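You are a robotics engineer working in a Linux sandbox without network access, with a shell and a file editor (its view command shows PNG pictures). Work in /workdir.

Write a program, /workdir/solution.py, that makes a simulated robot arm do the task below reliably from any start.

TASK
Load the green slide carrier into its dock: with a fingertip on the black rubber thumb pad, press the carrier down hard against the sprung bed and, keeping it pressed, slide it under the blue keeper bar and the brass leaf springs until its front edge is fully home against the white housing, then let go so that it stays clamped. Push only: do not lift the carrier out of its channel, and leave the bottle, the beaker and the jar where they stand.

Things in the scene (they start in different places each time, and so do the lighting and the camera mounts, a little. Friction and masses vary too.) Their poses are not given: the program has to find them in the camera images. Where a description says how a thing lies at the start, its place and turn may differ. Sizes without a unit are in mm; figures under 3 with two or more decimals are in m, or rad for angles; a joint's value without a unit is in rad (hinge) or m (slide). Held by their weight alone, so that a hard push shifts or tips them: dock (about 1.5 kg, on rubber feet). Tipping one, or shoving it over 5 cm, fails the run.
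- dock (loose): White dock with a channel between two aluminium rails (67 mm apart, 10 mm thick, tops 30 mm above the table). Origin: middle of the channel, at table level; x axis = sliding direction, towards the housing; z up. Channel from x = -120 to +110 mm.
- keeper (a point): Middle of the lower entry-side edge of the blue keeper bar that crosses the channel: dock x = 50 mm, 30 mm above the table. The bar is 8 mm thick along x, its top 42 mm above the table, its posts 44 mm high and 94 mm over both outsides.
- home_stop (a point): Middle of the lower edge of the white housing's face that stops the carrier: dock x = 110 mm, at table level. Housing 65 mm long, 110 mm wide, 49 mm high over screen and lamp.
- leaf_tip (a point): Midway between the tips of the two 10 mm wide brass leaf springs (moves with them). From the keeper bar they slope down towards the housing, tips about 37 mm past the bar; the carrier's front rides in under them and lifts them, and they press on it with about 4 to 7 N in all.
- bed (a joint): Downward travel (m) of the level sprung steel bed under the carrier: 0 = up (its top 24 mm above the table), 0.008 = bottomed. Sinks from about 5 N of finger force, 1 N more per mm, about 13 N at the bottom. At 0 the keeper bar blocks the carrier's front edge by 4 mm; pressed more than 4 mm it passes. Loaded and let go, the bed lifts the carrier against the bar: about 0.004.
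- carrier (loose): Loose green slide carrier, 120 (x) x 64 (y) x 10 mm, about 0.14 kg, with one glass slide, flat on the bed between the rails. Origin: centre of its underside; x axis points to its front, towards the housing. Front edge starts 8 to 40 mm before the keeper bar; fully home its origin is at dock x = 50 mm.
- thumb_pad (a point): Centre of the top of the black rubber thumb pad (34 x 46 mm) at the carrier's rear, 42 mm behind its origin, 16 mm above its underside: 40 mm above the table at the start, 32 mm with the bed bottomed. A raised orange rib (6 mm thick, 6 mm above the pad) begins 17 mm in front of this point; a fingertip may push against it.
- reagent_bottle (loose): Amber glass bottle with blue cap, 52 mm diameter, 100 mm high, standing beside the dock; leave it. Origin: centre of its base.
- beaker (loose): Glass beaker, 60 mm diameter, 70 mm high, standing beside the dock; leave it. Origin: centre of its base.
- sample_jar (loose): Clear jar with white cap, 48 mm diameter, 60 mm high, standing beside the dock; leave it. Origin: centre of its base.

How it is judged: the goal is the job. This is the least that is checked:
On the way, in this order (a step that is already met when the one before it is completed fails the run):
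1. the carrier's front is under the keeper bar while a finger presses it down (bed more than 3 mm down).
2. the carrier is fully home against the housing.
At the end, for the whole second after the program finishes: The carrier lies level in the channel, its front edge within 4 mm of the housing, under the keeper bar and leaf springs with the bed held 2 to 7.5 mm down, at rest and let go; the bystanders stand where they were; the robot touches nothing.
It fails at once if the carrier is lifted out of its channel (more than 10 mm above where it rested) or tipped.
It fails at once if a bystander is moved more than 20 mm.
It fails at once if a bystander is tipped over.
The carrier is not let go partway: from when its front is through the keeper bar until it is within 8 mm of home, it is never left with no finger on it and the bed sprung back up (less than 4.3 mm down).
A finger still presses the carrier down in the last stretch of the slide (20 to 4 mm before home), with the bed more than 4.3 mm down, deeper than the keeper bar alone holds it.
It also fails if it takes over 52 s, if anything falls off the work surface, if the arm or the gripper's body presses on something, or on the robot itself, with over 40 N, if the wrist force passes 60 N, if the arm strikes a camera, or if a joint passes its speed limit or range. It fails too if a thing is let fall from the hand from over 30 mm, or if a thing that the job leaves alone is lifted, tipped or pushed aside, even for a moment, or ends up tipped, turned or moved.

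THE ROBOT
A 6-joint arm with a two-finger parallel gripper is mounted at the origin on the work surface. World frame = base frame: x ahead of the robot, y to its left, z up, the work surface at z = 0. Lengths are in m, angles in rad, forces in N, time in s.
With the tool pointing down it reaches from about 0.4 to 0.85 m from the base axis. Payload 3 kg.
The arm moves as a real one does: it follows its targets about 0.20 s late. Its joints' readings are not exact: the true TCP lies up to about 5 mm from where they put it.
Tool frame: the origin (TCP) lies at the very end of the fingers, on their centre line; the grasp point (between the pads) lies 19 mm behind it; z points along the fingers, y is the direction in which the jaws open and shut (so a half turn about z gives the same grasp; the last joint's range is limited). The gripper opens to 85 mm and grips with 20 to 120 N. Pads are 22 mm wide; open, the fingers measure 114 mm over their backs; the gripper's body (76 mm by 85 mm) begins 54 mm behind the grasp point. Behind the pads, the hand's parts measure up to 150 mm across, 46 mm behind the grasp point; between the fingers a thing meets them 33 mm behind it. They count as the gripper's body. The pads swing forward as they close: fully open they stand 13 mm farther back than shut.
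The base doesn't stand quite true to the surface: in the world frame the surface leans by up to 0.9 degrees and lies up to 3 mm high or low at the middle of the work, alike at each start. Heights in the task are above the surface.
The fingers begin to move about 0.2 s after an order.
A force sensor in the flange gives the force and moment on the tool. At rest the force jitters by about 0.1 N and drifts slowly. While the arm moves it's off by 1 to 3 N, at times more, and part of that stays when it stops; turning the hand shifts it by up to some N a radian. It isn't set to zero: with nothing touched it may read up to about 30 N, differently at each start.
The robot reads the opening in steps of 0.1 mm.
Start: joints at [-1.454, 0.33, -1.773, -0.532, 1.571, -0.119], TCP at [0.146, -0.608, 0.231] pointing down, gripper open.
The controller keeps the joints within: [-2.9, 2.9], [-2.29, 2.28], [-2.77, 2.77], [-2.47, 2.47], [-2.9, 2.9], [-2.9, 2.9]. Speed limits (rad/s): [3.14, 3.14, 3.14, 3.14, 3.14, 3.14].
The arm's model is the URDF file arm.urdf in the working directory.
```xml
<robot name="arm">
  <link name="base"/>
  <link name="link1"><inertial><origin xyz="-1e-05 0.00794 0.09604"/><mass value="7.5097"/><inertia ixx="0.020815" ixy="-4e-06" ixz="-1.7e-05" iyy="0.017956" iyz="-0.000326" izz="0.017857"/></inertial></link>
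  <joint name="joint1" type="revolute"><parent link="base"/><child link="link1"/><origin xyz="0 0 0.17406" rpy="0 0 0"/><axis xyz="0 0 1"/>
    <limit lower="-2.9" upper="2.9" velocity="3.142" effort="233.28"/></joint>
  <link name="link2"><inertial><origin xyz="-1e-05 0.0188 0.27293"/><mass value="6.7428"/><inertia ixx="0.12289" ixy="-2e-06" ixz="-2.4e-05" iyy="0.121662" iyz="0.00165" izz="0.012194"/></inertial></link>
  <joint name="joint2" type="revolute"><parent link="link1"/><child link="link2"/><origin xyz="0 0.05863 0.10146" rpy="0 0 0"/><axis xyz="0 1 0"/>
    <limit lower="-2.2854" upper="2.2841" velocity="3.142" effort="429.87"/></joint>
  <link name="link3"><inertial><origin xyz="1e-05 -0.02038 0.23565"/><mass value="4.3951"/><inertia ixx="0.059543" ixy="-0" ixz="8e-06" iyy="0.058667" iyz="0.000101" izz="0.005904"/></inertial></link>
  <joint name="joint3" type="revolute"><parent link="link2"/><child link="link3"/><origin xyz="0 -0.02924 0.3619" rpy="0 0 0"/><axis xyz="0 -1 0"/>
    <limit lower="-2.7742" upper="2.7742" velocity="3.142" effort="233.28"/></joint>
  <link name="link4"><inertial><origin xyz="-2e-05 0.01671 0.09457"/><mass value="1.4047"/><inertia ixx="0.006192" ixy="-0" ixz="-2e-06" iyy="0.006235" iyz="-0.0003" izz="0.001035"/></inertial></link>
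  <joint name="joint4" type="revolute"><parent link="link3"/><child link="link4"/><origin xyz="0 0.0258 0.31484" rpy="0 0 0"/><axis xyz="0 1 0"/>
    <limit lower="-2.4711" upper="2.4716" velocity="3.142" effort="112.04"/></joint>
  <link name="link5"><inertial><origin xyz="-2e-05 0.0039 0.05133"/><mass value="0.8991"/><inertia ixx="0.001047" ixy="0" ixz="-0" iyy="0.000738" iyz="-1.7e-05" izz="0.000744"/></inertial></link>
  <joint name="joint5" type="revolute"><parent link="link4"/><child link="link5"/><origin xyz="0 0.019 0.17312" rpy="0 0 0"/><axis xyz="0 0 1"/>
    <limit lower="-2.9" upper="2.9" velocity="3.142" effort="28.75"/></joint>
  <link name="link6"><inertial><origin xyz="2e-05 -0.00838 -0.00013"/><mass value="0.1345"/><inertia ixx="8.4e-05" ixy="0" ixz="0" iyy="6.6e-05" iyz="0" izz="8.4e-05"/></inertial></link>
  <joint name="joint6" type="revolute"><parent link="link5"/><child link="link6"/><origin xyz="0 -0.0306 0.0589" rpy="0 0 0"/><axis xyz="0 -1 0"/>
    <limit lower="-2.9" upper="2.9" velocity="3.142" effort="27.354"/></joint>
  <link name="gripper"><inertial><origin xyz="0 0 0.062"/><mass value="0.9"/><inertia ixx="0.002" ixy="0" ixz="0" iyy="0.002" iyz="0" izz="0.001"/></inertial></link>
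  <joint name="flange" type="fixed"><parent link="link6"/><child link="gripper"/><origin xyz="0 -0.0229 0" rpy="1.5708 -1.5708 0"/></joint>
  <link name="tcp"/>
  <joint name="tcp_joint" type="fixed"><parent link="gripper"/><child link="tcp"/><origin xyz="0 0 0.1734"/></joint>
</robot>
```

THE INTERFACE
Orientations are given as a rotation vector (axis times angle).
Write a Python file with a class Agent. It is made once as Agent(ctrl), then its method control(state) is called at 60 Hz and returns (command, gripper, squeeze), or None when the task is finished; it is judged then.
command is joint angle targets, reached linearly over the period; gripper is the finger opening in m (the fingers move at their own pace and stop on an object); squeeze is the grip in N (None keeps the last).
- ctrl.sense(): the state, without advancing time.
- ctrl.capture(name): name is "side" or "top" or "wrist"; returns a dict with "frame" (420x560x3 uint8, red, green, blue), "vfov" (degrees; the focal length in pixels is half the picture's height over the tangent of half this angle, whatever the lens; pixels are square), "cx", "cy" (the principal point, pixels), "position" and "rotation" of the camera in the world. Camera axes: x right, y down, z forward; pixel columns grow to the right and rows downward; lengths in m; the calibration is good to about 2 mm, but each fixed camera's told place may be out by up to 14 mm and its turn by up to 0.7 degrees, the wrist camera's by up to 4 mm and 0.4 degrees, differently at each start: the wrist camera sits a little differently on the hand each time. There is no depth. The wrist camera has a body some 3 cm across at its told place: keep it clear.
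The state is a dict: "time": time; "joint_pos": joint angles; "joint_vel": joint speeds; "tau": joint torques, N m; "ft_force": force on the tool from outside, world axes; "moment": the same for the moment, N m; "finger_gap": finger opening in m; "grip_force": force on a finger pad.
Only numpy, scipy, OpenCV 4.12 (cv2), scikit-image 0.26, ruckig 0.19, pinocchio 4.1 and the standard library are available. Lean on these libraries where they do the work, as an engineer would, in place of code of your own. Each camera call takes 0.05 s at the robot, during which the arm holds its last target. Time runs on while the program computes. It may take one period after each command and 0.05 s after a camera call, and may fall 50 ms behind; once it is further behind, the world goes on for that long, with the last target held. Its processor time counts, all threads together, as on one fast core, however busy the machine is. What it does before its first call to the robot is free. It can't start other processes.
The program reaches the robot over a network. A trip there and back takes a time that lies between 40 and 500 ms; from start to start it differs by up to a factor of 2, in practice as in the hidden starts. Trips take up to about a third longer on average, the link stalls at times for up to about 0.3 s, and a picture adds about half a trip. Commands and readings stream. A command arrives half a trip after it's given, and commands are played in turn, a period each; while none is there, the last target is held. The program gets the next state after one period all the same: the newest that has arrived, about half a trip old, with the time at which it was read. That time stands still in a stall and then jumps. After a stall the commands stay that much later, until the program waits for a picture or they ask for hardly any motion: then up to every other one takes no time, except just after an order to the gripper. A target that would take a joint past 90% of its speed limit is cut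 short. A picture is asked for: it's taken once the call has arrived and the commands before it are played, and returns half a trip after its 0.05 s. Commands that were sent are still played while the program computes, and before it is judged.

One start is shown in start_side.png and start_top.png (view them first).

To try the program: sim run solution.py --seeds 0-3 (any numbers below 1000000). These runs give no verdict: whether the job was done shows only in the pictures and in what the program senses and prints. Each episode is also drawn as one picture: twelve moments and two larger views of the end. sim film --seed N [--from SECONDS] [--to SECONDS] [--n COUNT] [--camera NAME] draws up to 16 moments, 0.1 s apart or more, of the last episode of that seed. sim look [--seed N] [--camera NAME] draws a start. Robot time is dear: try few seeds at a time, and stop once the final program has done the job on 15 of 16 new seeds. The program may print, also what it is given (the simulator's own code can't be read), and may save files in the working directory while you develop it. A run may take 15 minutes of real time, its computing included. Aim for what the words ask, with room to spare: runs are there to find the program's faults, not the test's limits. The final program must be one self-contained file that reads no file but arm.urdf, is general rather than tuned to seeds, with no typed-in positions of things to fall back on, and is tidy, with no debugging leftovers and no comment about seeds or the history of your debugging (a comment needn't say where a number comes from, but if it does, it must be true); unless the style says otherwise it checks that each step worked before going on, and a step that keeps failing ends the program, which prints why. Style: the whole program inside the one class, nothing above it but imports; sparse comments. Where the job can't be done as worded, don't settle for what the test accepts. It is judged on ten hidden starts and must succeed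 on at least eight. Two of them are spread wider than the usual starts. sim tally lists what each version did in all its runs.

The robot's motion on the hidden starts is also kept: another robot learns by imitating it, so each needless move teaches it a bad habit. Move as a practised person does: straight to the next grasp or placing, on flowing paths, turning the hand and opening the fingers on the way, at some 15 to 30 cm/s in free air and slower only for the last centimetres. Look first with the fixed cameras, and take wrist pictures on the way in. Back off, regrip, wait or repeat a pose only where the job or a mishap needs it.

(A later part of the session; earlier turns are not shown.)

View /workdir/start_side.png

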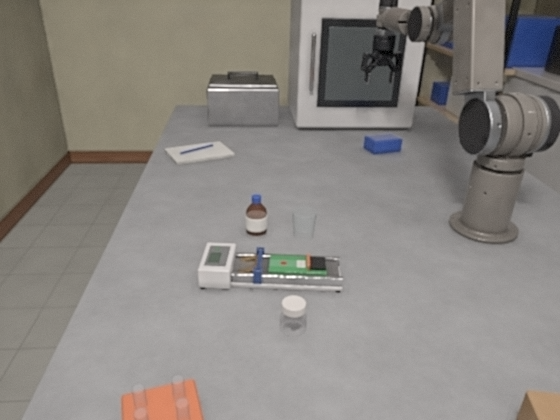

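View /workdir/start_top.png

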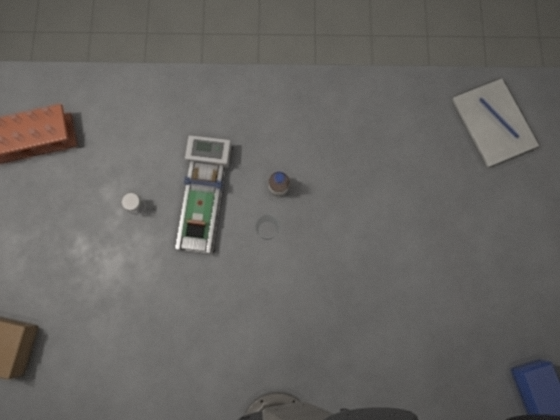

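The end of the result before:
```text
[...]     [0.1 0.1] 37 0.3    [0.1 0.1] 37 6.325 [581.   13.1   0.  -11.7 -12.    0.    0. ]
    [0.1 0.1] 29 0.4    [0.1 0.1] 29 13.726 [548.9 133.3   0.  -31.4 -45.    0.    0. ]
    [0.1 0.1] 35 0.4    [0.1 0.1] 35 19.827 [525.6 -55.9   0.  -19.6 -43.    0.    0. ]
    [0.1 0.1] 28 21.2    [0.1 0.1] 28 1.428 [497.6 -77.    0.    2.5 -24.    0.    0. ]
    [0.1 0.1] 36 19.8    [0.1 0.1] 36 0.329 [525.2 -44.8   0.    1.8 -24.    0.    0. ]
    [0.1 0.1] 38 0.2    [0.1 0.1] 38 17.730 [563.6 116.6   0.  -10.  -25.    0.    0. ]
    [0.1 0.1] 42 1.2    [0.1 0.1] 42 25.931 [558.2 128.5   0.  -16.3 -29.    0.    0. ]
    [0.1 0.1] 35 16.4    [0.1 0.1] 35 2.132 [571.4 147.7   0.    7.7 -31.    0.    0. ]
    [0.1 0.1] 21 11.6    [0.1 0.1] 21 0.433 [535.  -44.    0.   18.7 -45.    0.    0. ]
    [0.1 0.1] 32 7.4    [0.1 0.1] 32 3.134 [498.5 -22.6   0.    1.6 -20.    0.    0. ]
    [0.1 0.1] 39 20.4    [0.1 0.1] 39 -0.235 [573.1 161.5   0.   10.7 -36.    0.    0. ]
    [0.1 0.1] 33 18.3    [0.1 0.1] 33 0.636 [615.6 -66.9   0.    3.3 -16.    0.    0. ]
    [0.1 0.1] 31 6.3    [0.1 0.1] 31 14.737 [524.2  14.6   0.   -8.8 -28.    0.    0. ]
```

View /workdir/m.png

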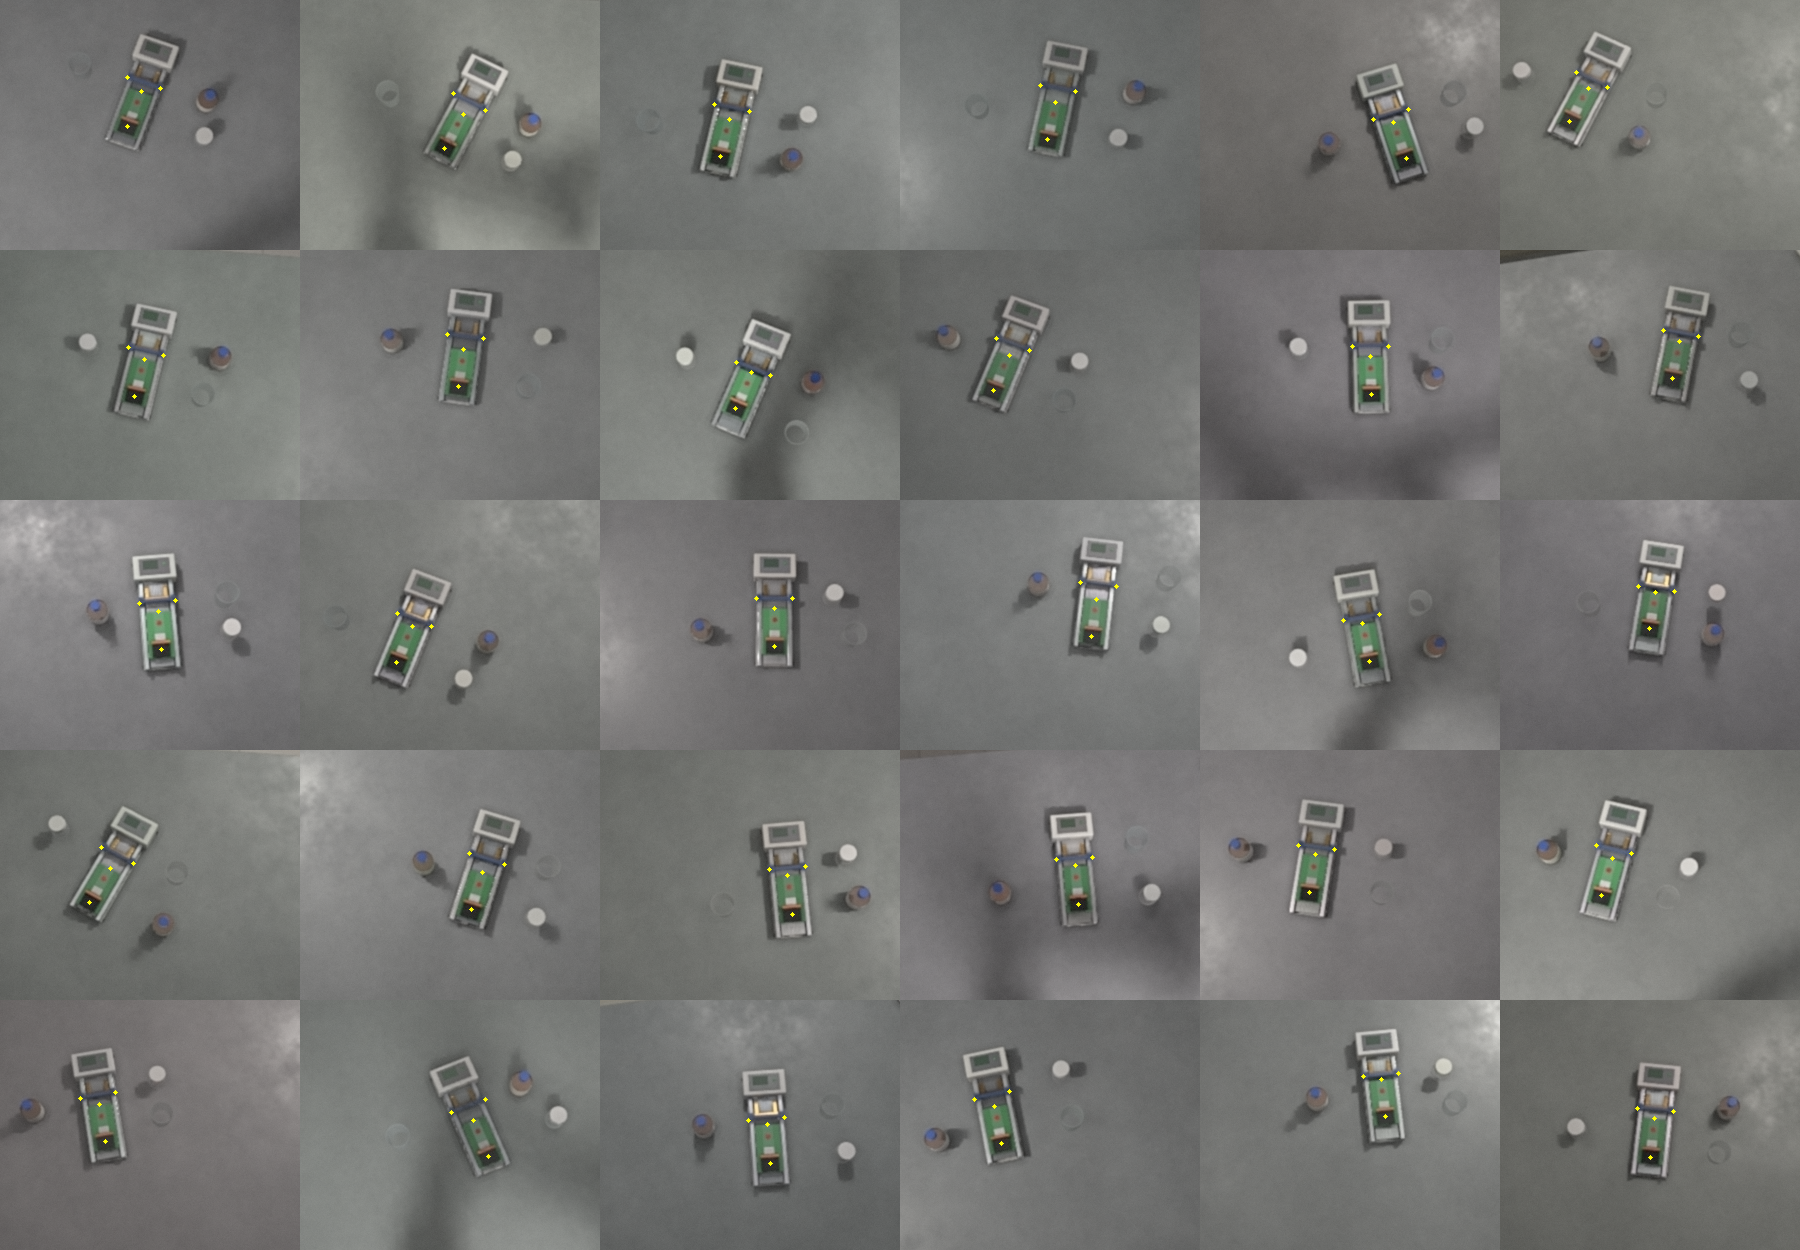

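```bash
cd /workdir; cat > solution.py <<'E'
from collections import deque
from types import SimpleNamespace

import cv2
import numpy as np
import pinocchio as pin
import ruckig
from scipy.interpolate import BPoly
from scipy.ndimage import gaussian_filter1d, map_coordinates
from scipy.optimize import least_squares
from scipy.spatial.transform import Rotation


class Agent:
    """Presses the slide carrier down with the shut fingertips and slides it home.

    A hand pose is (x, y, z, yaw), tool pointing down. A dock estimate is
    (x, y, z, yaw, dock x of the carrier's origin).
    """

    DT = 1 / 60
    SQUEEZE = 40.0
    FREE_SPEED = 0.30

    KEEPER_X = 0.050
    HOME_X = 0.050
    HALF_LENGTH = 0.060
    PAD_X = -0.042
    PAD_Z = 0.040
    CARRIER_Z = 0.034
    KEEPER_Z = 0.042
    BED_TRAVEL = 0.008
    CLAMPED_SINK = 0.004

    # Colour, moves with the carrier, end points, outward normal, heights of the face's top and foot.
    EDGES = {
        "left": ("green", True, (-0.050, 0.032), (0.054, 0.032), (0, 1), 0.034, 0.030),
        "right": ("green", True, (-0.050, -0.032), (0.054, -0.032), (0, -1), 0.034, 0.030),
        "front": ("green", True, (0.060, -0.027), (0.060, 0.027), (1, 0), 0.034, 0.024),
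        "rib": ("orange", True, (-0.025, -0.018), (-0.025, 0.018), (-1, 0), 0.046, 0.040),
        "keeper": ("blue", False, (0.050, -0.027), (0.050, 0.027), (-1, 0), 0.042, 0.030),
    }

    class Failure(Exception):
        pass

    def __init__(self, ctrl):
        self.ctrl = ctrl
        self.model = pin.buildModelFromUrdf("arm.urdf")
        self.data = self.model.createData()
        self.tcp = self.model.getFrameId("tcp")
        self.forces = deque(maxlen=5)
        self.state = ctrl.sense()
        self.joints = np.array(self.state["joint_pos"])
        hand = self.forward(self.joints)
        self.pose = np.r_[hand.translation, np.arctan2(hand.rotation[1, 0], hand.rotation[0, 0])]
        self.steps = self.job()

    def control(self, state):
        self.state = state
        self.forces.append(state["ft_force"])
        try:
            self.pose = next(self.steps)
        except StopIteration:
            return None
        except self.Failure as failure:
            print(f"Stopped: {failure}")
            return None
        self.joints = self.inverse(self.pose)
        return self.joints, 0.0, self.SQUEEZE

    # The job

#JOB

    # Motion

    def forward(self, joints):
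        pin.framesForwardKinematics(self.model, self.data, np.asarray(joints))
        return self.data.oMf[self.tcp].copy()

    def inverse(self, pose):
        goal = pin.rpy.rpyToMatrix(np.pi, 0.0, pose[3])
        joints = self.joints.copy()
        for _ in range(3):
            hand = self.forward(joints)
            error = np.r_[pose[:3] - hand.translation, pin.log3(goal @ hand.rotation.T)]
            jacobian = pin.computeFrameJacobian(self.model, self.data, joints, self.tcp, pin.LOCAL_WORLD_ALIGNED)
            joints += np.linalg.solve(jacobian, error)
        return joints

    def profile(self, distance, speed, end_speed=0.0, acceleration=0.8):
        """Distance covered after each period of a jerk-limited move from rest."""
        task, trajectory = ruckig.InputParameter(1), ruckig.Trajectory(1)
        task.current_position, task.target_position = [0.0], [distance]
        task.target_velocity, task.max_velocity = [end_speed], [speed]
        task.max_acceleration, task.max_jerk = [acceleration], [5 * acceleration]
        ruckig.Ruckig(1).calculate(task, trajectory)
        times = np.arange(trajectory.duration, 0, -self.DT)[::-1]
        return [trajectory.at_time(t)[0][0] for t in times]

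    def glide(self, *points, end_speed=0.0):
        """Follows the Bezier curve from the present pose to the last point."""
        curve = BPoly(np.array([self.pose, *points])[:, None], [0, 1])
        fractions = np.linspace(0, 1, 200)
        strides = np.linalg.norm(np.diff(curve(fractions), axis=0) * (1, 1, 1, 0.15), axis=1)
        lengths = np.r_[0, np.cumsum(strides)]
        yield from curve(np.interp(self.profile(lengths[-1], self.FREE_SPEED, end_speed), lengths, fractions))

    @staticmethod
    def axes(dock):
        return pin.rpy.rpyToMatrix(0.0, 0.0, dock[3])

    def over_pad(self, dock, ahead, height):
        return np.r_[dock[:3] + self.axes(dock) @ (dock[4] + self.PAD_X + ahead, 0, height), dock[3]]

    # Vision

    def look(self, camera):
        shot = self.ctrl.capture(camera)
        frame = shot["frame"].astype(np.float32)
        view = SimpleNamespace(
            focal=len(frame) / 2 / np.tan(np.radians(shot["vfov"]) / 2),
            centre=np.array([shot["cx"], shot["cy"]]),
            eye=np.array(shot["position"]),
            turn=Rotation.from_rotvec(shot["rotation"]).as_matrix(),
        )
        if camera == "wrist":
            # Cut off the fingers, which mirror the carrier's green.
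            fingertip = self.pose[:3] + 0.011 * self.axes(self.pose)[:, 0]
            frame = frame[: int(self.project(view, fingertip)[1])]
        grey = frame[::8, ::8].reshape(-1, 3) + 1
        tint = np.median(grey / grey.mean(axis=1, keepdims=True), axis=0)
        r, g, b = cv2.split(frame * (110 / tint / np.median(grey)).astype(np.float32))
        view.colours = {"green": g - np.maximum(r, b), "blue": b - (r + g) / 2, "orange": r - (g + b) / 2}
        return view

    @staticmethod
    def project(view, points):
        local = (points - view.eye) @ view.turn
        return view.centre + view.focal * local[..., :2] / local[..., 2:]

    @staticmethod
    def unproject(view, pixels, height):
        rays = np.c_[(pixels - view.centre) / view.focal, np.ones(len(pixels))] @ view.turn.T
        return view.eye + rays * ((height - view.eye[2]) / rays[:, 2])[:, None]

    def sample(self, view, colour, points, outside=0.0):
        pixels = self.project(view, points)
        return map_coordinates(view.colours[colour], [pixels[..., 1], pixels[..., 0]], order=1, cval=outside)

    def find_dock(self, view):
        """Rough estimate from a carrier-sized green patch with the blue bar ahead of it."""
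        green = cv2.blur(view.colours["green"], (3, 3))
        mask = green > max(6, 0.35 * green.max())
        _, labels, stats, _ = cv2.connectedComponentsWithStats(mask.astype(np.uint8))
        gaps = np.arange(-0.002, 0.065, 0.001)
        along, across = np.meshgrid(gaps + 0.004, np.linspace(-0.044, 0.044, 23))
        for label in 1 + np.argsort(-stats[1:, cv2.CC_STAT_AREA])[:3]:
            patch = self.unproject(view, np.argwhere(labels == label)[:, ::-1], self.CARRIER_Z)[:, :2]
            middle, size, angle = cv2.minAreaRect(patch.astype(np.float32))
            if not (0.050 < min(size) < 0.085 and 0.070 < max(size) < 0.145):
                continue
            angle = np.radians(angle + 90 * (size[1] > size[0]))
            ahead = np.array([np.cos(angle), np.sin(angle), 0])
            # The pad and the label hide much of the green at the rear.
            ahead *= np.sign((patch.mean(axis=0) - middle) @ ahead[:2])
            front = np.r_[middle, self.KEEPER_Z] + ahead * max(size) / 2
            strip = front + along[..., None] * ahead + across[..., None] * np.cross((0, 0, 1), ahead)
            blue = gaussian_filter1d(self.sample(view, "blue", strip).mean(axis=0), 2)
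            if blue.max() > 4:
                gap = gaps[blue.argmax()]
                origin = front + (gap - self.KEEPER_X) * ahead
                carrier_x = self.KEEPER_X - gap - self.HALF_LENGTH
                return np.array([*origin[:2], 0, np.arctan2(ahead[1], ahead[0]), carrier_x])
        return None

    def trace_edge(self, view, dock, name, sink, reach):
        """Model points along an edge, each with the pixel where its colour falls to half."""
        colour, moves, start, end, normal, top, foot = self.EDGES[name]
        axes, normal = self.axes(dock), np.array([*normal, 0])
        points = np.linspace((*start, top - moves * sink), (*end, top - moves * sink), 20)
        origin = dock[:3] + moves * dock[4] * axes[:, 0]
        if ((view.eye - origin) @ axes - points[0]) @ normal > 0:
            points[:, 2] -= top - foot
        offsets = np.linspace(-reach, reach, 41)
        lines = origin + (points[:, None] + offsets[:, None] * normal) @ axes.T
        for point, line, levels in zip(points, lines, self.sample(view, colour, lines, np.nan)):
            peak = levels[:30].argmax()
            floor = max(levels[peak:].min(), 0)
            if np.isfinite(levels).all() and levels[peak] - floor > 8:
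                half = (levels[peak] + floor) / 2
                i = peak + np.argmax(levels[peak:] < half)
                crossing = line[i] + (line[i - 1] - line[i]) * (half - levels[i]) / (levels[i - 1] - levels[i])
                yield name, point, normal, moves, self.project(view, crossing)

    def fit_dock(self, view, dock, edges, sink=0.0):
        """Refines an estimate on the colour edges; None if they do not bear it out."""
        height = dock[2]
        for reach in (0.007, 0.004, 0.004):
            found = [hit for name in edges for hit in self.trace_edge(view, dock, name, sink, reach)]
            if len(found) < 20:
                return None
            names, points, normals, moves, pixels = map(np.array, zip(*found))

            def misfit_mm(guess):
                seen = (self.unproject(view, pixels, guess[2] + points[:, 2]) - guess[:3]) @ self.axes(guess)
                seen[:, 0] -= moves * guess[4]
                return 1000 * np.r_[((seen - points) * normals).sum(axis=1), 0.05 * (guess[2] - height)]

            fit = least_squares(misfit_mm, dock, loss="soft_l1", f_scale=0.3, x_scale="jac", ftol=1e-4)
            dock = fit.x
        agreeing = list(names[abs(fit.fun[:-1]) < 1.0])
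        return dock if all(agreeing.count(name) >= 5 for name in edges) else None
E
cp solution.py dev/base.py
cat > dev/job_exp.txt <<'E'
    def job(self):
        dock = self.find_dock(self.look("top")); print(dock)
        goal=self.over_pad(dock,0.025,0.19)
        yield from self.glide(goal)
        v=self.look("wrist"); dock=self.fit_dock(v,self.find_dock(v),self.EDGES); print(dock); self.dock=dock
        yield from self.glide(self.over_pad(dock,-.002,0.10),self.over_pad(dock,-.002,0.052),end_speed=0.01)
        for i in range(30): yield self.pose-(0,0,.005*self.DT,0)
        zero=np.mean(self.forces,0); A=self.axes(dock)
        F=lambda: (np.mean(self.forces,0)-zero)@A
        while F()[2]<17: yield self.pose-(0,0,(.005 if F()[2]<9 else .002)*self.DT,0)
        for i in range(40): yield self.pose
        p0=self.pose.copy(); L=self.HOME_X-dock[4]
        while True:
            s=(self.pose-p0)[:3]@A[:,0]; f=F()
            if s>L+.012 or f[0]<-22 : break
            yield self.pose+np.r_[A@(.02 if s<L-.004 else .002,0,np.clip((f[2]-19)*.0001,-.002,.002)),0]*self.DT
        for i in range(30): yield self.pose
        self.look("wrist")
        yield from self.glide(self.pose+(0,0,.07,0))
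        v=self.look("wrist"); d=dock.copy(); d[4]=.05
        print(self.fit_dock(v,d,("left","right","rib","keeper"),.004))
E
cat > dev/mk.py <<'E'
import sys
s=open(sys.argv[1]).read()
if len(sys.argv)>2: s=s.replace('#JOB',open(sys.argv[2]).read())
s+='''

import pickle, time
_A=Agent
class _C:
    def __init__(s,c): s.c=c; s.shots=[]
    def sense(s): return s.c.sense()
    def capture(s,n):
        r=s.c.capture(n); s.shots.append((n,r,s.a.pose.copy())); return r
class Agent(_A):
    def __init__(s,c):
        w=_C(c); w.a=s; s.log=[]; s.docks=[]; super().__init__(w)
    def fit_dock(s,*a,**k):
        r=super().fit_dock(*a,**k); s.docks.append(r); print('fit',None if r is None else np.round(r*[1e3,1e3,1e3,57.3,1e3],1)); return r
    def control(s,st):
        r=super().control(st)
        s.log.append(np.r_[st['time'],s.pose,s.forward(st['joint_pos']).translation,st['ft_force'],st['moment'],st['finger_gap']])
        if r is None:
            n='dev/log_%d.pkl'%(time.time()*10); print(n)
            pickle.dump(dict(log=np.array(s.log),shots=s.ctrl.shots,docks=s.docks),open(n,'wb'))
        return r
'''
open('dev/run.py','w').write(s)
E
python dev/mk.py dev/base.py dev/job_exp.txt; sim run dev/run.py --seeds 1-2; python -c "import matplotlib"
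```

```text
seed 1: ran (26.64 s)
  peaks (forces smoothed over 0.04 s; joint_speed as a share of its limit): {'wrist_N': 32.2, 'joint_speed': 0.33}
  printed:
    [ 0.4986956   0.25620347  0.          0.40631319 -0.037     ]
    fit [508.4 243.1   7.5  23.4 -41.3]
    [ 0.5084238   0.24306596  0.0075499   0.40824714 -0.04125924]
    fit [519.8 242.7   8.3  23.8  49.1]
    [0.5197961  0.24269002 0.00827446 0.41493197 0.04906581]
    dev/log_17992136448.pkl
seed 2: ran (22.11 s)
  peaks (forces smoothed over 0.04 s; joint_speed as a share of its limit): {'wrist_N': 56.81, 'joint_speed': 0.43}
  printed:
    [ 0.48264642 -0.14924959  0.         -0.37143201 -0.027     ]
    fit [ 471.  -151.     0.5  -21.1  -31.3]
    [ 4.70999973e-01 -1.50968355e-01  4.67154154e-04 -3.67832303e-01
     -3.13404584e-02]
    fit [ 4.720e+02 -1.539e+02  4.000e-01 -2.090e+01  4.930e+01]
    [ 4.72013245e-01 -1.53924587e-01  4.02250085e-04 -3.63981487e-01
      4.92532943e-02]
    dev/log_17992136426.pkl
seed 1 drawn, picture: /workdir/pics/film_6_1.png
seed 2 drawn, picture: /workdir/pics/film_6_2.png
2 run
Traceback (most recent call last):
  File "<string>", line 1, in <module>
    import matplotlib
ModuleNotFoundError: No module named 'matplotlib'
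```

```bash
cd /workdir; cat > dev/show.py <<'E'
import pickle,sys,numpy as np
np.set_printoptions(precision=2,suppress=True,linewidth=200)
o=pickle.load(open(sys.argv[1],'rb')); L=o['log']; d=o['docks'][0]; c,s=np.cos(d[3]),np.sin(d[3]); A=np.array([[c,-s,0],[s,c,0],[0,0,1]])
cmd=(L[:,1:4]-d[:3])@A*1e3; act=(L[:,5:8]-d[:3])@A*1e3
i0=np.argmax(act[:,2]<52); F=(L[:,8:11]-L[i0-5:i0,8:11].mean(0))@A
step=int(sys.argv[2]); 
print('pad x0',(d[4]-.042)*1e3)
for i in range(max(0,i0-(int(sys.argv[3]) if len(sys.argv)>3 else 40)),len(L),step): print(i,'%.2f'%L[i,0],cmd[i],act[i],F[i])
E
python dev/show.py dev/log_17992136448.pkl 15;python dev/show.py dev/log_17992136426.pkl 12
```

View /workdir/pics/film_6_1.png

```text
pad x0 -83.25924149640818
270 4.75 [-85.04   0.13  60.94] [-72.8    8.55 112.88] [ 0.63 -0.07  0.89]
285 5.01 [-85.26  -0.    51.83] [-80.27   4.47  67.75] [ 0.04  0.15 -0.47]
300 5.26 [-85.26  -0.    50.58] [-83.29   2.46  54.34] [ 0.31  0.71 -0.46]
315 5.50 [-85.26  -0.    49.33] [-84.66   0.55  51.17] [-0.1  -0.38 -0.01]
330 5.75 [-85.26  -0.    48.08] [-85.08   0.05  49.52] [0.17 0.23 0.21]
345 6.00 [-85.26  -0.    46.83] [-85.21  -0.01  48.18] [-1.29  0.23  0.26]
360 6.25 [-85.26  -0.    45.58] [-85.24  -0.01  46.9 ] [-0.35  0.71  0.18]
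375 6.50 [-85.26  -0.    44.33] [-85.25  -0.    45.64] [ 0.01 -0.12 -0.14]
390 6.75 [-85.26  -0.    43.08] [-85.26  -0.    44.39] [0.44 0.12 0.09]
405 7.00 [-85.26  -0.    41.83] [-85.26  -0.01  43.14] [ 1.07 -0.07  0.28]
420 7.25 [-85.26  -0.    40.58] [-85.26  -0.    41.89] [-0.35 -0.14 -0.02]
435 7.50 [-85.26  -0.    39.33] [-85.26  -0.    40.64] [-0.38  0.33  0.45]
450 7.75 [-85.26  -0.    38.08] [-85.27  -0.    39.38] [ 0.22 -0.77  0.72]
465 8.00 [-85.26  -0.    36.83] [-85.12  -0.02  38.34] [-0.91 -0.53  5.74]
480 8.26 [-85.26  -0.    35.58] [-85.1   -0.02  37.1 ] [-1.11  0.19  6.48]
495 8.50 [-85.26  -0.    34.33] [-85.09  -0.02  35.95] [-0.92  0.41  7.76]
510 8.75 [-85.26  -0.    33.08] [-85.07  -0.01  34.76] [-1.14  0.9   8.74]
525 9.00 [-85.26  -0.    32.28] [-85.06  -0.01  33.57] [-1.19  1.22  9.76]
540 9.25 [-85.26  -0.    31.78] [-85.06  -0.01  32.81] [-0.49  1.12 10.59]
555 9.50 [-85.26  -0.    31.28] [-85.06  -0.01  32.3 ] [-0.55  1.26 10.91]
570 9.75 [-85.26  -0.    30.78] [-85.05  -0.    31.83] [-0.38  1.59 12.19]
585 10.00 [-85.26  -0.    30.28] [-85.05  -0.    31.35] [-0.69  1.65 11.66]
600 10.26 [-85.26  -0.    29.78] [-85.05  -0.    30.87] [ 0.08  1.49 12.25]
615 10.50 [-85.26  -0.    29.28] [-85.05  -0.    30.41] [ 0.45  1.64 13.18]
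630 10.75 [-85.26  -0.    28.85] [-84.98  -0.01  30.06] [-3.7   1.91 19.36]
645 11.00 [-85.26  -0.    28.85] [-84.79  -0.05  29.97] [-5.07  0.16 23.61]
660 11.26 [-85.26  -0.    28.85] [-84.76  -0.06  29.95] [-5.17  0.38 24.56]
675 11.50 [-82.93  -0.    28.91] [-84.76  -0.06  29.95] [-5.33  0.37 24.43]
690 11.75 [-77.93  -0.    29.1 ] [-84.22  -0.12  29.95] [-5.19  0.51 23.57]
705 12.00 [-72.93  -0.    29.13] [-79.53  -0.64  30.14] [-4.99 -0.8  19.5 ]
720 12.25 [-67.93  -0.    29.16] [-74.48  -1.21  30.22] [-5.18  0.35 20.68]
735 12.51 [-62.93  -0.    29.23] [-69.35  -1.66  30.24] [-8.06  8.92 25.48]
750 12.75 [-57.93  -0.    29.39] [-64.49  -1.77  30.31] [-10.03  12.04  26.08]
765 13.00 [-52.93  -0.    29.56] [-59.47  -2.11  30.41] [-9.03  9.45 25.54]
780 13.26 [-47.93  -0.    29.71] [-54.3   -2.67  30.52] [-7.94 11.78 24.1 ]
795 13.50 [-42.93  -0.    29.85] [-49.47  -3.21  30.61] [-8.29 11.55 24.2 ]
810 13.75 [-37.93  -0.    29.95] [-44.42  -3.3   30.72] [-7.1   8.3  22.02]
825 14.01 [-32.93  -0.    30.01] [-39.24  -3.29  30.81] [-7.34  8.23 22.36]
840 14.25 [-27.93  -0.    30.11] [-34.37  -3.28  30.9 ] [-7.81  8.88 23.53]
855 14.50 [-22.93  -0.    30.2 ] [-29.35  -3.28  30.98] [-8.23 10.3  22.23]
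870 14.75 [-17.93  -0.    30.29] [-24.34  -3.27  31.07] [-7.92  9.5  22.88]
885 15.01 [-12.93  -0.    30.39] [-19.16  -3.26  31.15] [-8.93  9.42 23.36]
900 15.26 [-7.93 -0.   30.54] [-14.26  -3.24  31.2 ] [-10.55  10.84  24.28]
915 15.50 [-2.93 -0.   30.7 ] [-9.48 -3.23 31.29] [-10.21  10.39  24.13]
930 15.75 [ 2.07 -0.   30.82] [-4.97 -3.22 31.37] [-10.73  12.33  23.52]
945 16.01 [ 2.57 -0.   30.93] [-0.65 -3.21 31.44] [-10.84  11.4   23.86]
960 16.25 [ 3.07 -0.   31.03] [ 0.97 -3.21 31.48] [-10.54  11.66  22.82]
975 16.50 [ 3.57 -0.   31.12] [ 1.54 -3.2  31.5 ] [-10.25  11.58  21.89]
990 16.76 [ 4.07 -0.   31.18] [ 2.   -3.2  31.52] [-10.18  11.74  21.28]
1005 17.00 [ 4.57 -0.   31.23] [ 2.45 -3.2  31.54] [-10.09  11.97  20.97]
1020 17.25 [ 5.07 -0.   31.26] [ 2.94 -3.28 31.56] [-8.94 10.08 19.66]
1035 17.50 [ 5.57  0.   31.27] [ 3.42 -3.31 31.56] [-9.04 10.95 19.56]
1050 17.75 [ 6.07  0.   31.28] [ 3.94 -3.4  31.58] [-8.21  9.08 19.05]
1065 18.00 [ 6.57  0.   31.28] [ 4.42 -3.42 31.58] [-8.78 10.83 19.68]
1080 18.25 [ 7.07  0.   31.3 ] [ 4.92 -3.46 31.58] [-9.09 10.96 20.2 ]
1095 18.50 [ 7.57  0.   31.31] [ 5.45 -3.54 31.6 ] [-9.31  9.41 19.58]
1110 18.75 [ 8.07  0.   31.32] [ 5.93 -3.57 31.6 ] [-9.07 10.05 19.59]
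1125 19.00 [ 8.57  0.   31.38] [ 6.28 -3.69 31.57] [-13.29   5.17  22.47]
1140 19.25 [ 9.07  0.   31.48] [ 6.71 -3.78 31.56] [-14.84   2.19  23.87]
1155 19.51 [ 9.57  0.   31.58] [ 7.16 -3.84 31.58] [-14.41   0.95  22.4 ]
1170 19.75 [10.07  0.   31.65] [ 7.58 -3.89 31.59] [-14.89   0.71  21.3 ]
1185 20.01 [10.57  0.   31.69] [ 8.06 -3.94 31.61] [-14.32   0.67  20.33]
1200 20.25 [11.07  0.   31.72] [ 8.51 -3.99 31.62] [-14.35   0.41  19.91]
1215 20.51 [11.57  0.   31.73] [ 9.02 -4.04 31.63] [-13.79   0.55  19.45]
1230 20.75 [12.07  0.   31.75] [ 9.5  -4.09 31.64] [-14.38   0.04  20.1 ]
1245 21.01 [12.57  0.   31.77] [10.01 -4.15 31.65] [-14.07   0.44  19.77]
1260 21.26 [13.07  0.   31.79] [10.51 -4.19 31.66] [-13.65   0.27  19.48]
1275 21.50 [13.57  0.   31.81] [10.99 -4.24 31.67] [-14.15   0.82  20.11]
1290 21.75 [14.07  0.   31.83] [11.49 -4.3  31.68] [-13.6    0.76  19.87]
1305 22.00 [14.57  0.   31.84] [11.99 -4.34 31.69] [-13.83   0.72  19.55]
1320 22.25 [15.07  0.   31.85] [12.49 -4.39 31.7 ] [-13.44   0.79  19.44]
1335 22.50 [15.57  0.   31.86] [12.99 -4.44 31.7 ] [-13.8    1.02  19.75]
1350 22.75 [16.07  0.   31.88] [13.49 -4.49 31.71] [-13.44   1.15  19.6 ]
1365 23.00 [16.57  0.   31.9 ] [13.99 -4.55 31.72] [-13.65   1.38  19.86]
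1380 23.25 [17.07  0.   31.91] [14.49 -4.6  31.73] [-13.3    1.13  19.78]
1395 23.50 [17.57  0.   31.93] [14.98 -4.65 31.73] [-13.43   1.63  19.56]
1410 23.75 [18.01  0.   31.93] [15.48 -4.7  31.74] [-13.     1.34  19.15]
1425 24.00 [18.01  0.   31.93] [15.94 -4.75 31.75] [-12.77   1.46  19.06]
1440 24.38 [18.01  0.   31.94] [16.06 -4.76 31.75] [-13.26   1.08  19.15]
1455 24.62 [18.01  0.   45.29] [16.04 -4.75 31.7 ] [-12.64   1.38  23.05]
1470 24.88 [18.01  0.   85.05] [14.06 -4.56 40.74] [ 0.3  -0.28 -1.23]
1485 25.13 [ 18.01   0.   101.85] [14.63 -4.62 76.17] [ 0.7   0.1  -0.38]
pad x0 -73.3404583833572
201 3.58 [-75.01   0.05  60.94] [-58.77   5.08 112.83] [0.75 0.37 0.02]
213 3.77 [-75.34   0.    52.17] [-68.28   3.74  74.19] [-0.13  0.31 -0.59]
225 3.98 [-75.34  -0.    51.08] [-71.65   3.39  57.33] [ 0.84  0.51 -0.86]
237 4.17 [-75.34  -0.    50.08] [-73.89   1.68  52.68] [-0.   -0.46 -0.16]
249 4.38 [-75.34  -0.    49.08] [-74.8    0.46  50.77] [ 1.29  0.57 -0.03]
261 4.58 [-75.34  -0.    48.08] [-75.13   0.07  49.52] [0.75 1.42 0.75]
273 4.78 [-75.34  -0.    47.08] [-75.26  -0.01  48.43] [ 1.84  0.68 -0.44]
285 4.97 [-75.34  -0.    46.08] [-75.31  -0.01  47.4 ] [ 0.8   0.02 -0.43]
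297 5.17 [-75.34  -0.    45.08] [-75.33  -0.    46.4 ] [ 0.68  0.35 -0.41]
309 5.38 [-75.34  -0.    44.08] [-75.35  -0.    45.38] [-0.16  0.37 -0.11]
321 5.58 [-75.34  -0.    43.08] [-75.38  -0.    44.37] [-0.25  0.06 -0.03]
333 5.78 [-75.34  -0.    42.08] [-75.42   0.    43.35] [ 0.51 -0.4   0.14]
345 5.97 [-75.34  -0.    41.08] [-75.47   0.01  42.33] [-0.    0.02  0.14]
357 6.17 [-75.34  -0.    40.08] [-75.53   0.02  41.31] [0.36 0.45 0.09]
369 6.38 [-75.34  -0.    39.08] [-75.56   0.02  40.32] [0.08 0.14 2.3 ]
381 6.58 [-75.34  -0.    38.08] [-75.45   0.01  39.52] [-0.41 -0.37  4.99]
393 6.78 [-75.34  -0.    37.08] [-75.46   0.02  38.58] [0.23 0.55 6.1 ]
405 6.97 [-75.34  -0.    36.08] [-75.47   0.02  37.63] [0.59 0.59 7.56]
417 7.17 [-75.34  -0.    35.08] [-75.49   0.03  36.7 ] [1.09 1.23 8.61]
429 7.38 [-75.34  -0.    34.63] [-75.5    0.03  35.79] [1.55 1.41 9.3 ]
441 7.58 [-75.34  -0.    34.23] [-75.52   0.04  35.21] [2.4  1.31 9.73]
453 7.78 [-75.34  -0.    33.83] [-75.53   0.04  34.79] [2.79 1.3  9.76]
465 7.97 [-75.34  -0.    33.43] [-75.55   0.03  34.41] [ 3.17  0.53 10.58]
477 8.18 [-75.34  -0.    33.03] [-75.57   0.04  34.02] [ 3.36  0.36 10.93]
489 8.38 [-75.34  -0.    32.63] [-75.6    0.04  33.64] [ 2.88  0.33 11.21]
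501 8.57 [-75.34  -0.    32.23] [-75.63   0.04  33.24] [ 3.96  0.23 11.1 ]
513 8.78 [-75.34  -0.    31.83] [-75.66   0.04  32.86] [ 4.4  -0.17 11.85]
525 8.97 [-75.34  -0.    31.43] [-75.7    0.04  32.46] [ 4.86 -0.01 12.27]
537 9.18 [-75.34  -0.    31.03] [-75.72   0.05  32.08] [ 4.62 -0.09 12.52]
549 9.38 [-75.34  -0.    30.8 ] [-75.62   0.03  31.89] [-2.02  0.16 22.28]
561 9.57 [-75.34  -0.    30.8 ] [-75.54   0.02  31.77] [-6.85 -0.05 28.69]
573 9.78 [-75.34  -0.    30.8 ] [-75.52   0.02  31.74] [-7.64  0.3  30.02]
585 9.97 [-75.01  -0.    30.82] [-75.52   0.02  31.74] [-7.57  0.1  30.19]
597 10.18 [-71.01  -0.    31.05] [-75.52   0.02  31.74] [-8.06  0.61 30.26]
609 10.38 [-67.01  -0.    31.19] [-73.51  -0.21  31.87] [-6.36 -0.23 24.58]
621 10.57 [-63.01  -0.    31.41] [-69.54  -0.65  31.62] [-9.43 -0.05 38.36]
633 10.78 [-59.01  -0.    31.81] [-65.41  -1.1   31.4 ] [-12.7    0.38  52.73]
645 10.98 [-55.01  -0.    32.21] [-61.36  -1.47  31.46] [-12.85   5.87  51.64]
657 11.18 [-51.01  -0.    32.61] [-57.88  -1.59  31.51] [-15.2   11.17  51.4 ]
669 11.38 [-47.01  -0.    33.01] [-54.08  -1.65  31.6 ] [-15.44  12.84  48.58]
681 11.57 [-43.01  -0.    33.41] [-50.29  -1.71  31.69] [-15.21  16.36  45.09]
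693 11.78 [-39.01  -0.    33.81] [-46.5   -1.77  31.78] [-14.48  19.3   43.5 ]
705 11.97 [-35.01  -0.    34.21] [-42.63  -1.65  31.91] [-12.32  15.25  38.24]
717 12.18 [-31.01  -0.    34.55] [-38.85  -1.64  32.  ] [-11.94  15.65  33.29]
729 12.38 [-27.01  -0.    34.83] [-35.04  -1.63  32.08] [-11.24  15.59  30.72]
741 12.58 [-23.01  -0.    35.03] [-31.03  -1.72  32.21] [-9.04 12.27 23.34]
753 12.78 [-19.01  -0.    35.08] [-27.35  -2.14  32.37] [-6.78 11.55 15.17]
765 12.97 [-15.01  -0.    34.97] [-23.16  -2.51  32.91] [-5.76  8.81 11.38]
777 13.18 [-11.01  -0.    34.79] [-19.03  -2.46  33.55] [-6.42  4.85  7.72]
789 13.38 [-7.01 -0.   34.55] [-14.44  -2.67  34.59] [-5.33  3.08  5.33]
801 13.57 [-3.01 -0.   34.28] [-10.31  -2.74  34.6 ] [-5.97  3.77  5.47]
813 13.78 [ 0.99 -0.   34.03] [-6.39 -3.31 34.29] [-7.05  1.32  6.85]
825 13.97 [ 2.59 -0.   33.78] [-2.15 -3.32 34.19] [-4.89  2.57  5.79]
837 14.18 [ 2.99 -0.   33.53] [ 0.24 -3.31 33.96] [-4.22  3.    6.83]
849 14.38 [ 3.39 -0.   33.29] [ 1.03 -3.31 33.74] [-4.52  2.83  7.23]
861 14.57 [ 3.79 -0.   33.06] [ 1.52 -3.3  33.53] [-4.72  3.31  7.75]
873 14.78 [ 4.19 -0.   32.84] [ 1.96 -3.3  33.33] [-4.84  3.45  7.86]
885 14.97 [ 4.59 -0.   32.62] [ 2.38 -3.3  33.13] [-4.77  3.16  8.09]
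897 15.18 [ 4.99 -0.   32.41] [ 2.8  -3.29 32.93] [-5.82  3.59  8.21]
909 15.38 [ 5.39 -0.   32.21] [ 3.22 -3.29 32.74] [-5.39  3.94  8.76]
921 15.57 [ 5.79 -0.   32.02] [ 3.67 -3.29 32.59] [-6.21  4.02 10.72]
933 15.78 [ 6.19 -0.   31.87] [ 4.23 -3.29 32.57] [-6.14  4.04 11.67]
945 15.97 [ 6.59 -0.   31.75] [ 4.77 -3.29 32.56] [-6.69  4.33 12.81]
957 16.18 [ 6.99 -0.   31.64] [ 5.3  -3.3  32.56] [-6.59  4.44 13.1 ]
969 16.38 [ 7.39 -0.   31.56] [ 5.68 -3.29 32.54] [-6.1   4.1  13.43]
981 16.57 [ 7.79 -0.   31.47] [ 6.16 -3.3  32.48] [-7.54  4.5  18.87]
993 16.77 [ 8.19 -0.   31.46] [ 6.7  -3.29 32.5 ] [-7.39  4.1  17.02]
1005 16.98 [ 8.59 -0.   31.43] [ 7.08 -3.29 32.46] [-7.73  3.9  19.7 ]
1017 17.18 [ 8.99 -0.   31.44] [ 7.28 -3.29 32.49] [-7.68  3.76 17.79]
1029 17.38 [ 9.39 -0.   31.4 ] [ 7.59 -3.29 32.52] [-7.44  4.18 15.8 ]
1041 17.57 [ 9.79 -0.   31.32] [ 7.93 -3.29 32.55] [-6.64  4.25 13.72]
1053 17.77 [10.19 -0.   31.31] [ 8.52 -3.29 32.48] [-7.79  4.34 18.78]
1065 17.98 [10.59 -0.   31.3 ] [ 8.96 -3.29 32.44] [-8.67  4.35 22.54]
1077 18.18 [10.99 -0.   31.34] [ 9.33 -3.29 32.48] [-7.63  4.63 19.61]
1089 18.38 [11.39 -0.   31.35] [ 9.67 -3.29 32.51] [-7.47  5.37 17.61]
1101 18.58 [11.79 -0.   31.37] [ 9.8  -3.27 32.44] [-14.84   4.76  23.66]
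1113 18.77 [12.19 -0.   31.5 ] [10.02 -3.3  32.44] [-15.68   3.69  22.79]
1125 18.97 [12.59 -0.   31.68] [10.51 -3.36 32.39] [-17.55   3.03  26.82]
1137 19.18 [12.99 -0.   31.86] [10.76 -3.39 32.29] [-23.5    2.7   34.68]
1149 19.38 [12.99 -0.   31.86] [11.17 -3.43 32.34] [-19.     2.08  30.59]
1161 19.57 [12.99 -0.   31.86] [11.43 -3.46 32.33] [-19.52   2.05  30.89]
1173 19.91 [12.99 -0.   32.36] [11.5  -3.47 32.33] [-19.35   1.57  31.24]
1185 20.11 [12.99 -0.   47.48] [11.48 -3.46 32.21] [-18.96   1.38  40.7 ]
1197 20.31 [12.99 -0.   79.93] [10.14 -3.34 39.1 ] [ 0.84  0.02 -1.41]
1209 20.52 [ 12.99  -0.   100.28] [ 9.65 -3.29 65.91] [-0.38 -0.72 -1.89]
```

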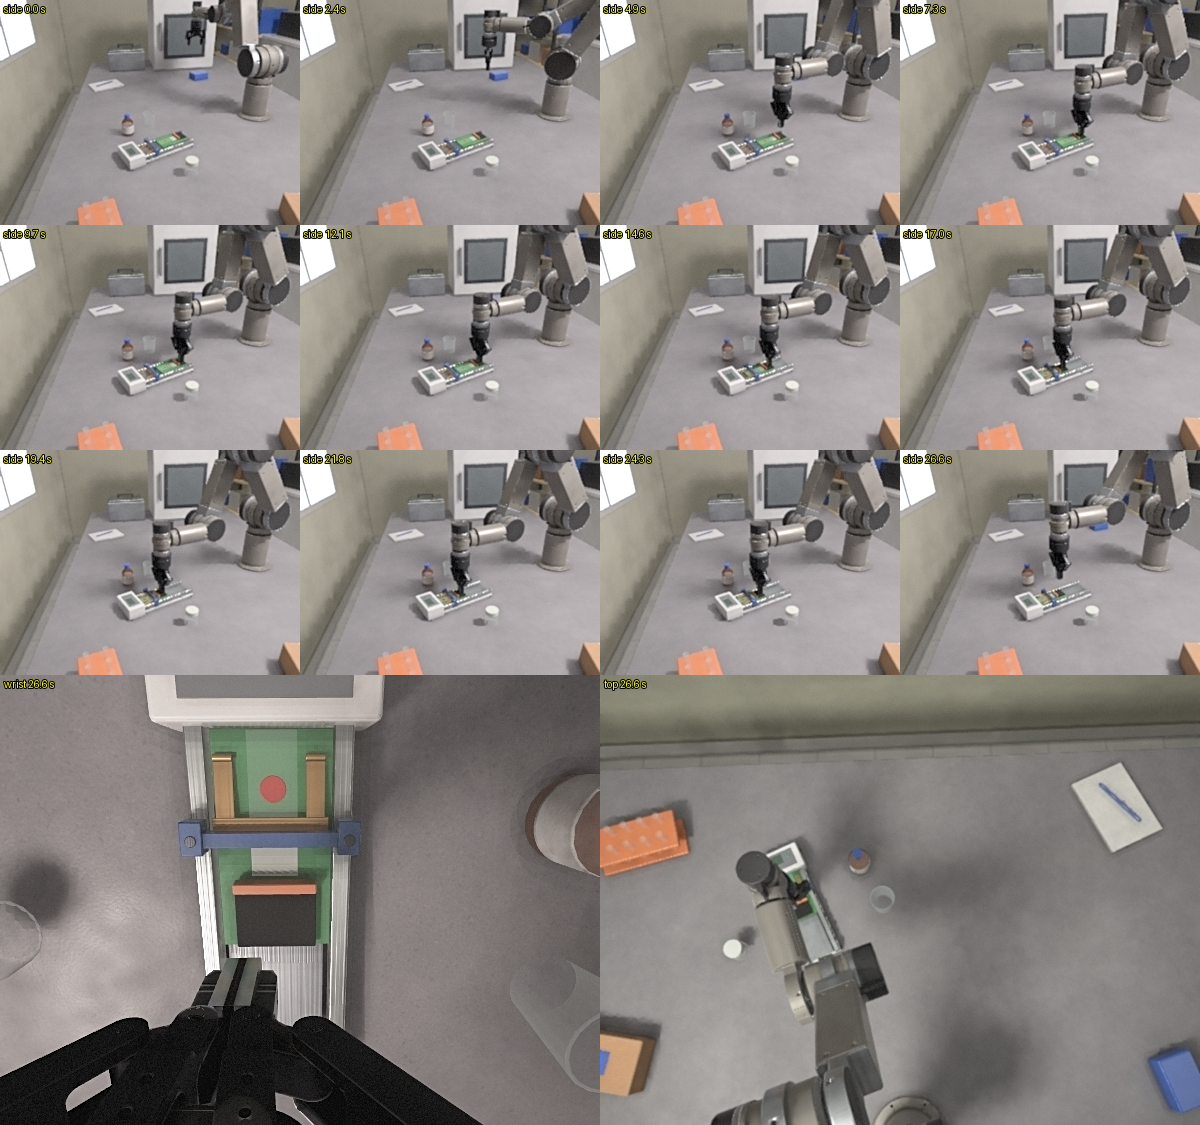

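```bash
cd /workdir; python - <<'E'
import pickle,numpy as np
np.set_printoptions(precision=2,suppress=True,linewidth=200)
for f in ['dev/p2_7299.pkl','dev/p2_3721.pkl']:
  o=pickle.load(open(f,'rb'))
  for i,(st,q) in enumerate(o['log']):
    if i>170 and i%8==0: print(i,'%.2f'%st['time'],q*1e3,(st['joint_pos']-q)*1e3,st['tau'])
E
```

```text
176 3.15 [  201.03   216.59 -2322.05  -967.85  1570.79  -815.84] [-112.15 -116.73 -113.52    3.49    0.02   54.66] [ 17.3    9.06  34.46 -13.2    0.01  -1.4 ]
184 3.28 [  224.54   241.66 -2293.69  -964.56  1570.79  -831.68] [-78.3  -88.19 -91.96  -3.46   0.01  44.75] [ 16.51   5.61  33.9  -13.15  -0.03  -1.41]
192 3.42 [  237.68   256.02 -2276.92  -962.14  1570.79  -841.15] [-50.3  -61.39 -66.68  -5.96   0.01  31.94] [ 15.83   4.07  34.13 -11.11  -0.04  -1.37]
200 3.55 [  243.15   262.08 -2269.72  -961.01  1570.79  -845.24] [-27.99 -35.22 -38.88  -7.1    0.02  18.96] [15.42  0.68 32.92 -5.62 -0.02 -1.35]
208 3.68 [  244.17   263.21 -2268.37  -960.79  1570.79  -846.01] [-12.37 -15.97 -18.03  -7.31   0.01   8.73] [15.12 -0.95 32.71  1.27 -0.03 -1.32]
216 3.94 [  244.17   263.21 -2268.37  -960.79  1570.79  -846.01] [-1.28 -1.95 -2.39 -2.34  0.01  0.97] [15.08 -1.52 32.8   2.07 -0.03 -1.34]
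224 4.08 [  244.17   263.21 -2268.37  -960.79  1570.79  -846.01] [-0.33 -0.58 -0.76 -1.16  0.01  0.24] [15.17 -1.45 32.85  2.06 -0.02 -1.31]
232 4.21 [  244.17   263.21 -2268.37  -960.79  1570.79  -846.01] [-0.11 -0.21 -0.3  -0.64  0.01  0.06] [15.24 -1.37 32.87  2.06 -0.03 -1.29]
240 4.34 [  244.17   263.21 -2268.37  -960.79  1570.79  -846.01] [-0.05 -0.08 -0.12 -0.35  0.01  0.01] [15.21 -1.42 32.9   2.04 -0.02 -1.33]
248 4.47 [  244.17   263.21 -2268.37  -960.79  1570.79  -846.01] [-0.02 -0.03 -0.05 -0.19  0.01  0.  ] [15.21 -1.42 32.9   2.06 -0.01 -1.32]
256 4.74 [  244.17   268.47 -2270.21  -967.89  1570.79  -846.01] [-0.   -5.27  1.83  7.05  0.01  0.  ] [15.25 -1.38 32.87  2.07 -0.04 -1.3 ]
264 4.88 [  244.17   300.42 -2280.45 -1010.08  1570.79  -846.01] [  0.01 -35.94  12.08  49.22   0.01   0.  ] [15.07  1.37 29.2  -3.46 -0.07 -1.36]
272 5.01 [  244.17   354.67 -2294.5  -1078.38  1570.79  -846.01] [  0.04 -76.71  26.13 105.09   0.01  -0.  ] [ 15.     4.65   3.79 -15.22  -0.03  -1.29]
280 5.13 [  244.17   403.5  -2303.96 -1136.67  1570.79  -846.01] [  0.04 -93.36  28.67 119.23   0.01  -0.  ] [ 14.96   4.45  -0.41 -15.07  -0.04  -1.31]
288 5.28 [  244.17   422.72 -2306.93 -1158.86  1570.79  -846.01] [  0.03 -62.44  19.4   79.65   0.01  -0.  ] [ 14.97  -0.71  -0.56 -14.27  -0.06  -1.33]
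296 5.41 [  244.17   423.27 -2307.01 -1159.5   1570.79  -846.01] [  0.03 -24.74  11.43  34.39   0.01  -0.  ] [ 14.93  -5.64  -1.42 -13.57  -0.05  -1.33]
304 5.53 [  244.17   423.27 -2307.01 -1159.5   1570.79  -846.01] [ 0.04 -7.97  5.6  12.46  0.01 -0.  ] [ 14.89  -5.54  -1.44 -13.24   0.01  -1.33]
312 5.67 [  244.17   423.27 -2307.01 -1159.5   1570.79  -846.01] [ 0.04 -2.23  2.58  4.15  0.01 -0.  ] [ 14.83  -4.73  -1.79 -13.25  -0.07  -1.31]
320 5.80 [  244.17   423.27 -2307.01 -1159.5   1570.79  -846.01] [ 0.04 -0.65  1.23  1.47  0.01 -0.  ] [ 14.77  -4.41  -1.89 -13.25  -0.03  -1.3 ]
328 5.93 [  244.17   423.27 -2307.01 -1159.5   1570.79  -846.01] [ 0.04 -0.21  0.6   0.58  0.01 -0.01] [ 14.69  -4.34  -1.9  -13.27  -0.05  -1.32]
176 3.15 [ -471.98   134.87 -2433.36  -997.43  1570.79  -353.42] [-74.85 -44.54 -17.81  22.49   0.01  -4.75] [ 16.55   7.5   23.87 -13.48  -0.02   0.26]
184 3.28 [ -451.71   145.5  -2428.22 -1002.93  1570.79  -353.5 ] [-54.01 -36.01 -20.63  15.62   0.02  -4.67] [ 15.96   7.39  34.05 -13.67  -0.03   0.83]
192 3.42 [ -440.13   151.74 -2425.01 -1005.96  1570.79  -353.62] [-35.06 -23.59 -13.72   9.58   0.01  -3.7 ] [ 15.63   5.43  32.57 -13.34  -0.04   1.37]
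200 3.55 [ -435.25   154.41 -2423.59 -1007.21  1570.79  -353.68] [-19.35 -12.89  -7.78   5.17   0.01  -1.8 ] [ 15.24   4.41  32.39 -13.38  -0.03   1.29]
208 3.68 [ -434.34   154.91 -2423.32 -1007.44  1570.79  -353.69] [-8.22 -5.59 -3.62  2.17  0.01 -1.02] [ 15.02   3.9   32.26 -13.26  -0.09   1.33]
216 3.95 [ -434.33   154.92 -2423.32 -1007.44  1570.79  -353.69] [-0.72 -0.61 -0.55  0.18  0.01 -0.34] [ 15.1    3.79  32.21 -13.31  -0.01   1.3 ]
224 4.08 [ -434.33   154.92 -2423.32 -1007.44  1570.79  -353.69] [-0.21 -0.19 -0.22  0.04  0.01 -0.2 ] [ 15.15   3.85  32.22 -13.32  -0.02   1.28]
232 4.22 [ -434.33   154.92 -2423.32 -1007.44  1570.79  -353.69] [-0.07 -0.07 -0.1   0.    0.01 -0.11] [ 15.16   3.82  32.23 -13.27  -0.08   1.31]
240 4.35 [ -434.33   154.92 -2423.32 -1007.44  1570.79  -353.69] [-0.03 -0.03 -0.04 -0.    0.01 -0.06] [ 15.12   3.85  32.22 -13.28  -0.05   1.32]
248 4.48 [ -434.33   154.92 -2423.32 -1007.44  1570.79  -353.69] [-0.01 -0.01 -0.02 -0.    0.01 -0.04] [ 15.15   3.81  32.22 -13.3   -0.03   1.31]
256 4.74 [ -434.33   161.24 -2425.46 -1015.91  1570.79  -353.69] [ 0.   -6.33  2.14  8.47  0.01 -0.01] [ 15.14   3.84  32.2  -13.29  -0.09   1.32]
264 4.88 [ -434.33   199.81 -2437.43 -1066.44  1570.79  -353.69] [  0.01 -43.65  14.11  57.63   0.01  -0.01] [ 15.06   6.46  28.66 -14.11  -0.05   1.33]
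272 5.02 [ -434.33   265.84 -2453.95 -1149.    1570.79  -353.69] [  0.05 -93.18  30.64 117.75   0.02   0.  ] [ 14.9   11.06  -1.8  -15.34  -0.05   1.31]
280 5.14 [ -434.33   325.69 -2465.15 -1220.05  1570.79  -353.69] [   0.05 -114.1    33.02  138.76    0.     -0.  ] [ 14.91  10.82  -1.28 -15.51  -0.09   1.34]
288 5.28 [ -434.33   349.32 -2468.68 -1247.21  1570.79  -353.69] [  0.04 -80.27  23.02  95.27   0.01  -0.  ] [ 14.9    5.29  -1.61 -14.54  -0.08   1.34]
296 5.41 [ -434.33   350.01 -2468.78 -1247.99  1570.79  -353.69] [  0.04 -32.76  13.59  38.76   0.01  -0.01] [ 14.84  -0.96  -2.1  -13.41  -0.04   1.31]
304 5.54 [ -434.33   350.01 -2468.78 -1247.99  1570.79  -353.69] [ 0.04 -9.94  7.12 11.94  0.01 -0.  ] [ 14.78  -1.24  -2.79 -13.18  -0.06   1.33]
312 5.67 [ -434.33   350.01 -2468.78 -1247.99  1570.79  -353.69] [ 0.05 -2.79  3.3   3.29  0.02 -0.  ] [ 14.67  -0.35  -3.12 -13.3   -0.05   1.3 ]
320 5.81 [ -434.33   350.01 -2468.78 -1247.99  1570.79  -353.69] [ 0.05 -0.82  1.57  0.82  0.01 -0.  ] [ 14.62   0.01  -3.28 -13.29  -0.06   1.32]
328 5.94 [ -434.33   350.01 -2468.78 -1247.99  1570.79  -353.69] [ 0.04 -0.26  0.77  0.18  0.01 -0.  ] [ 14.53   0.13  -3.34 -13.27  -0.08   1.33]
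```

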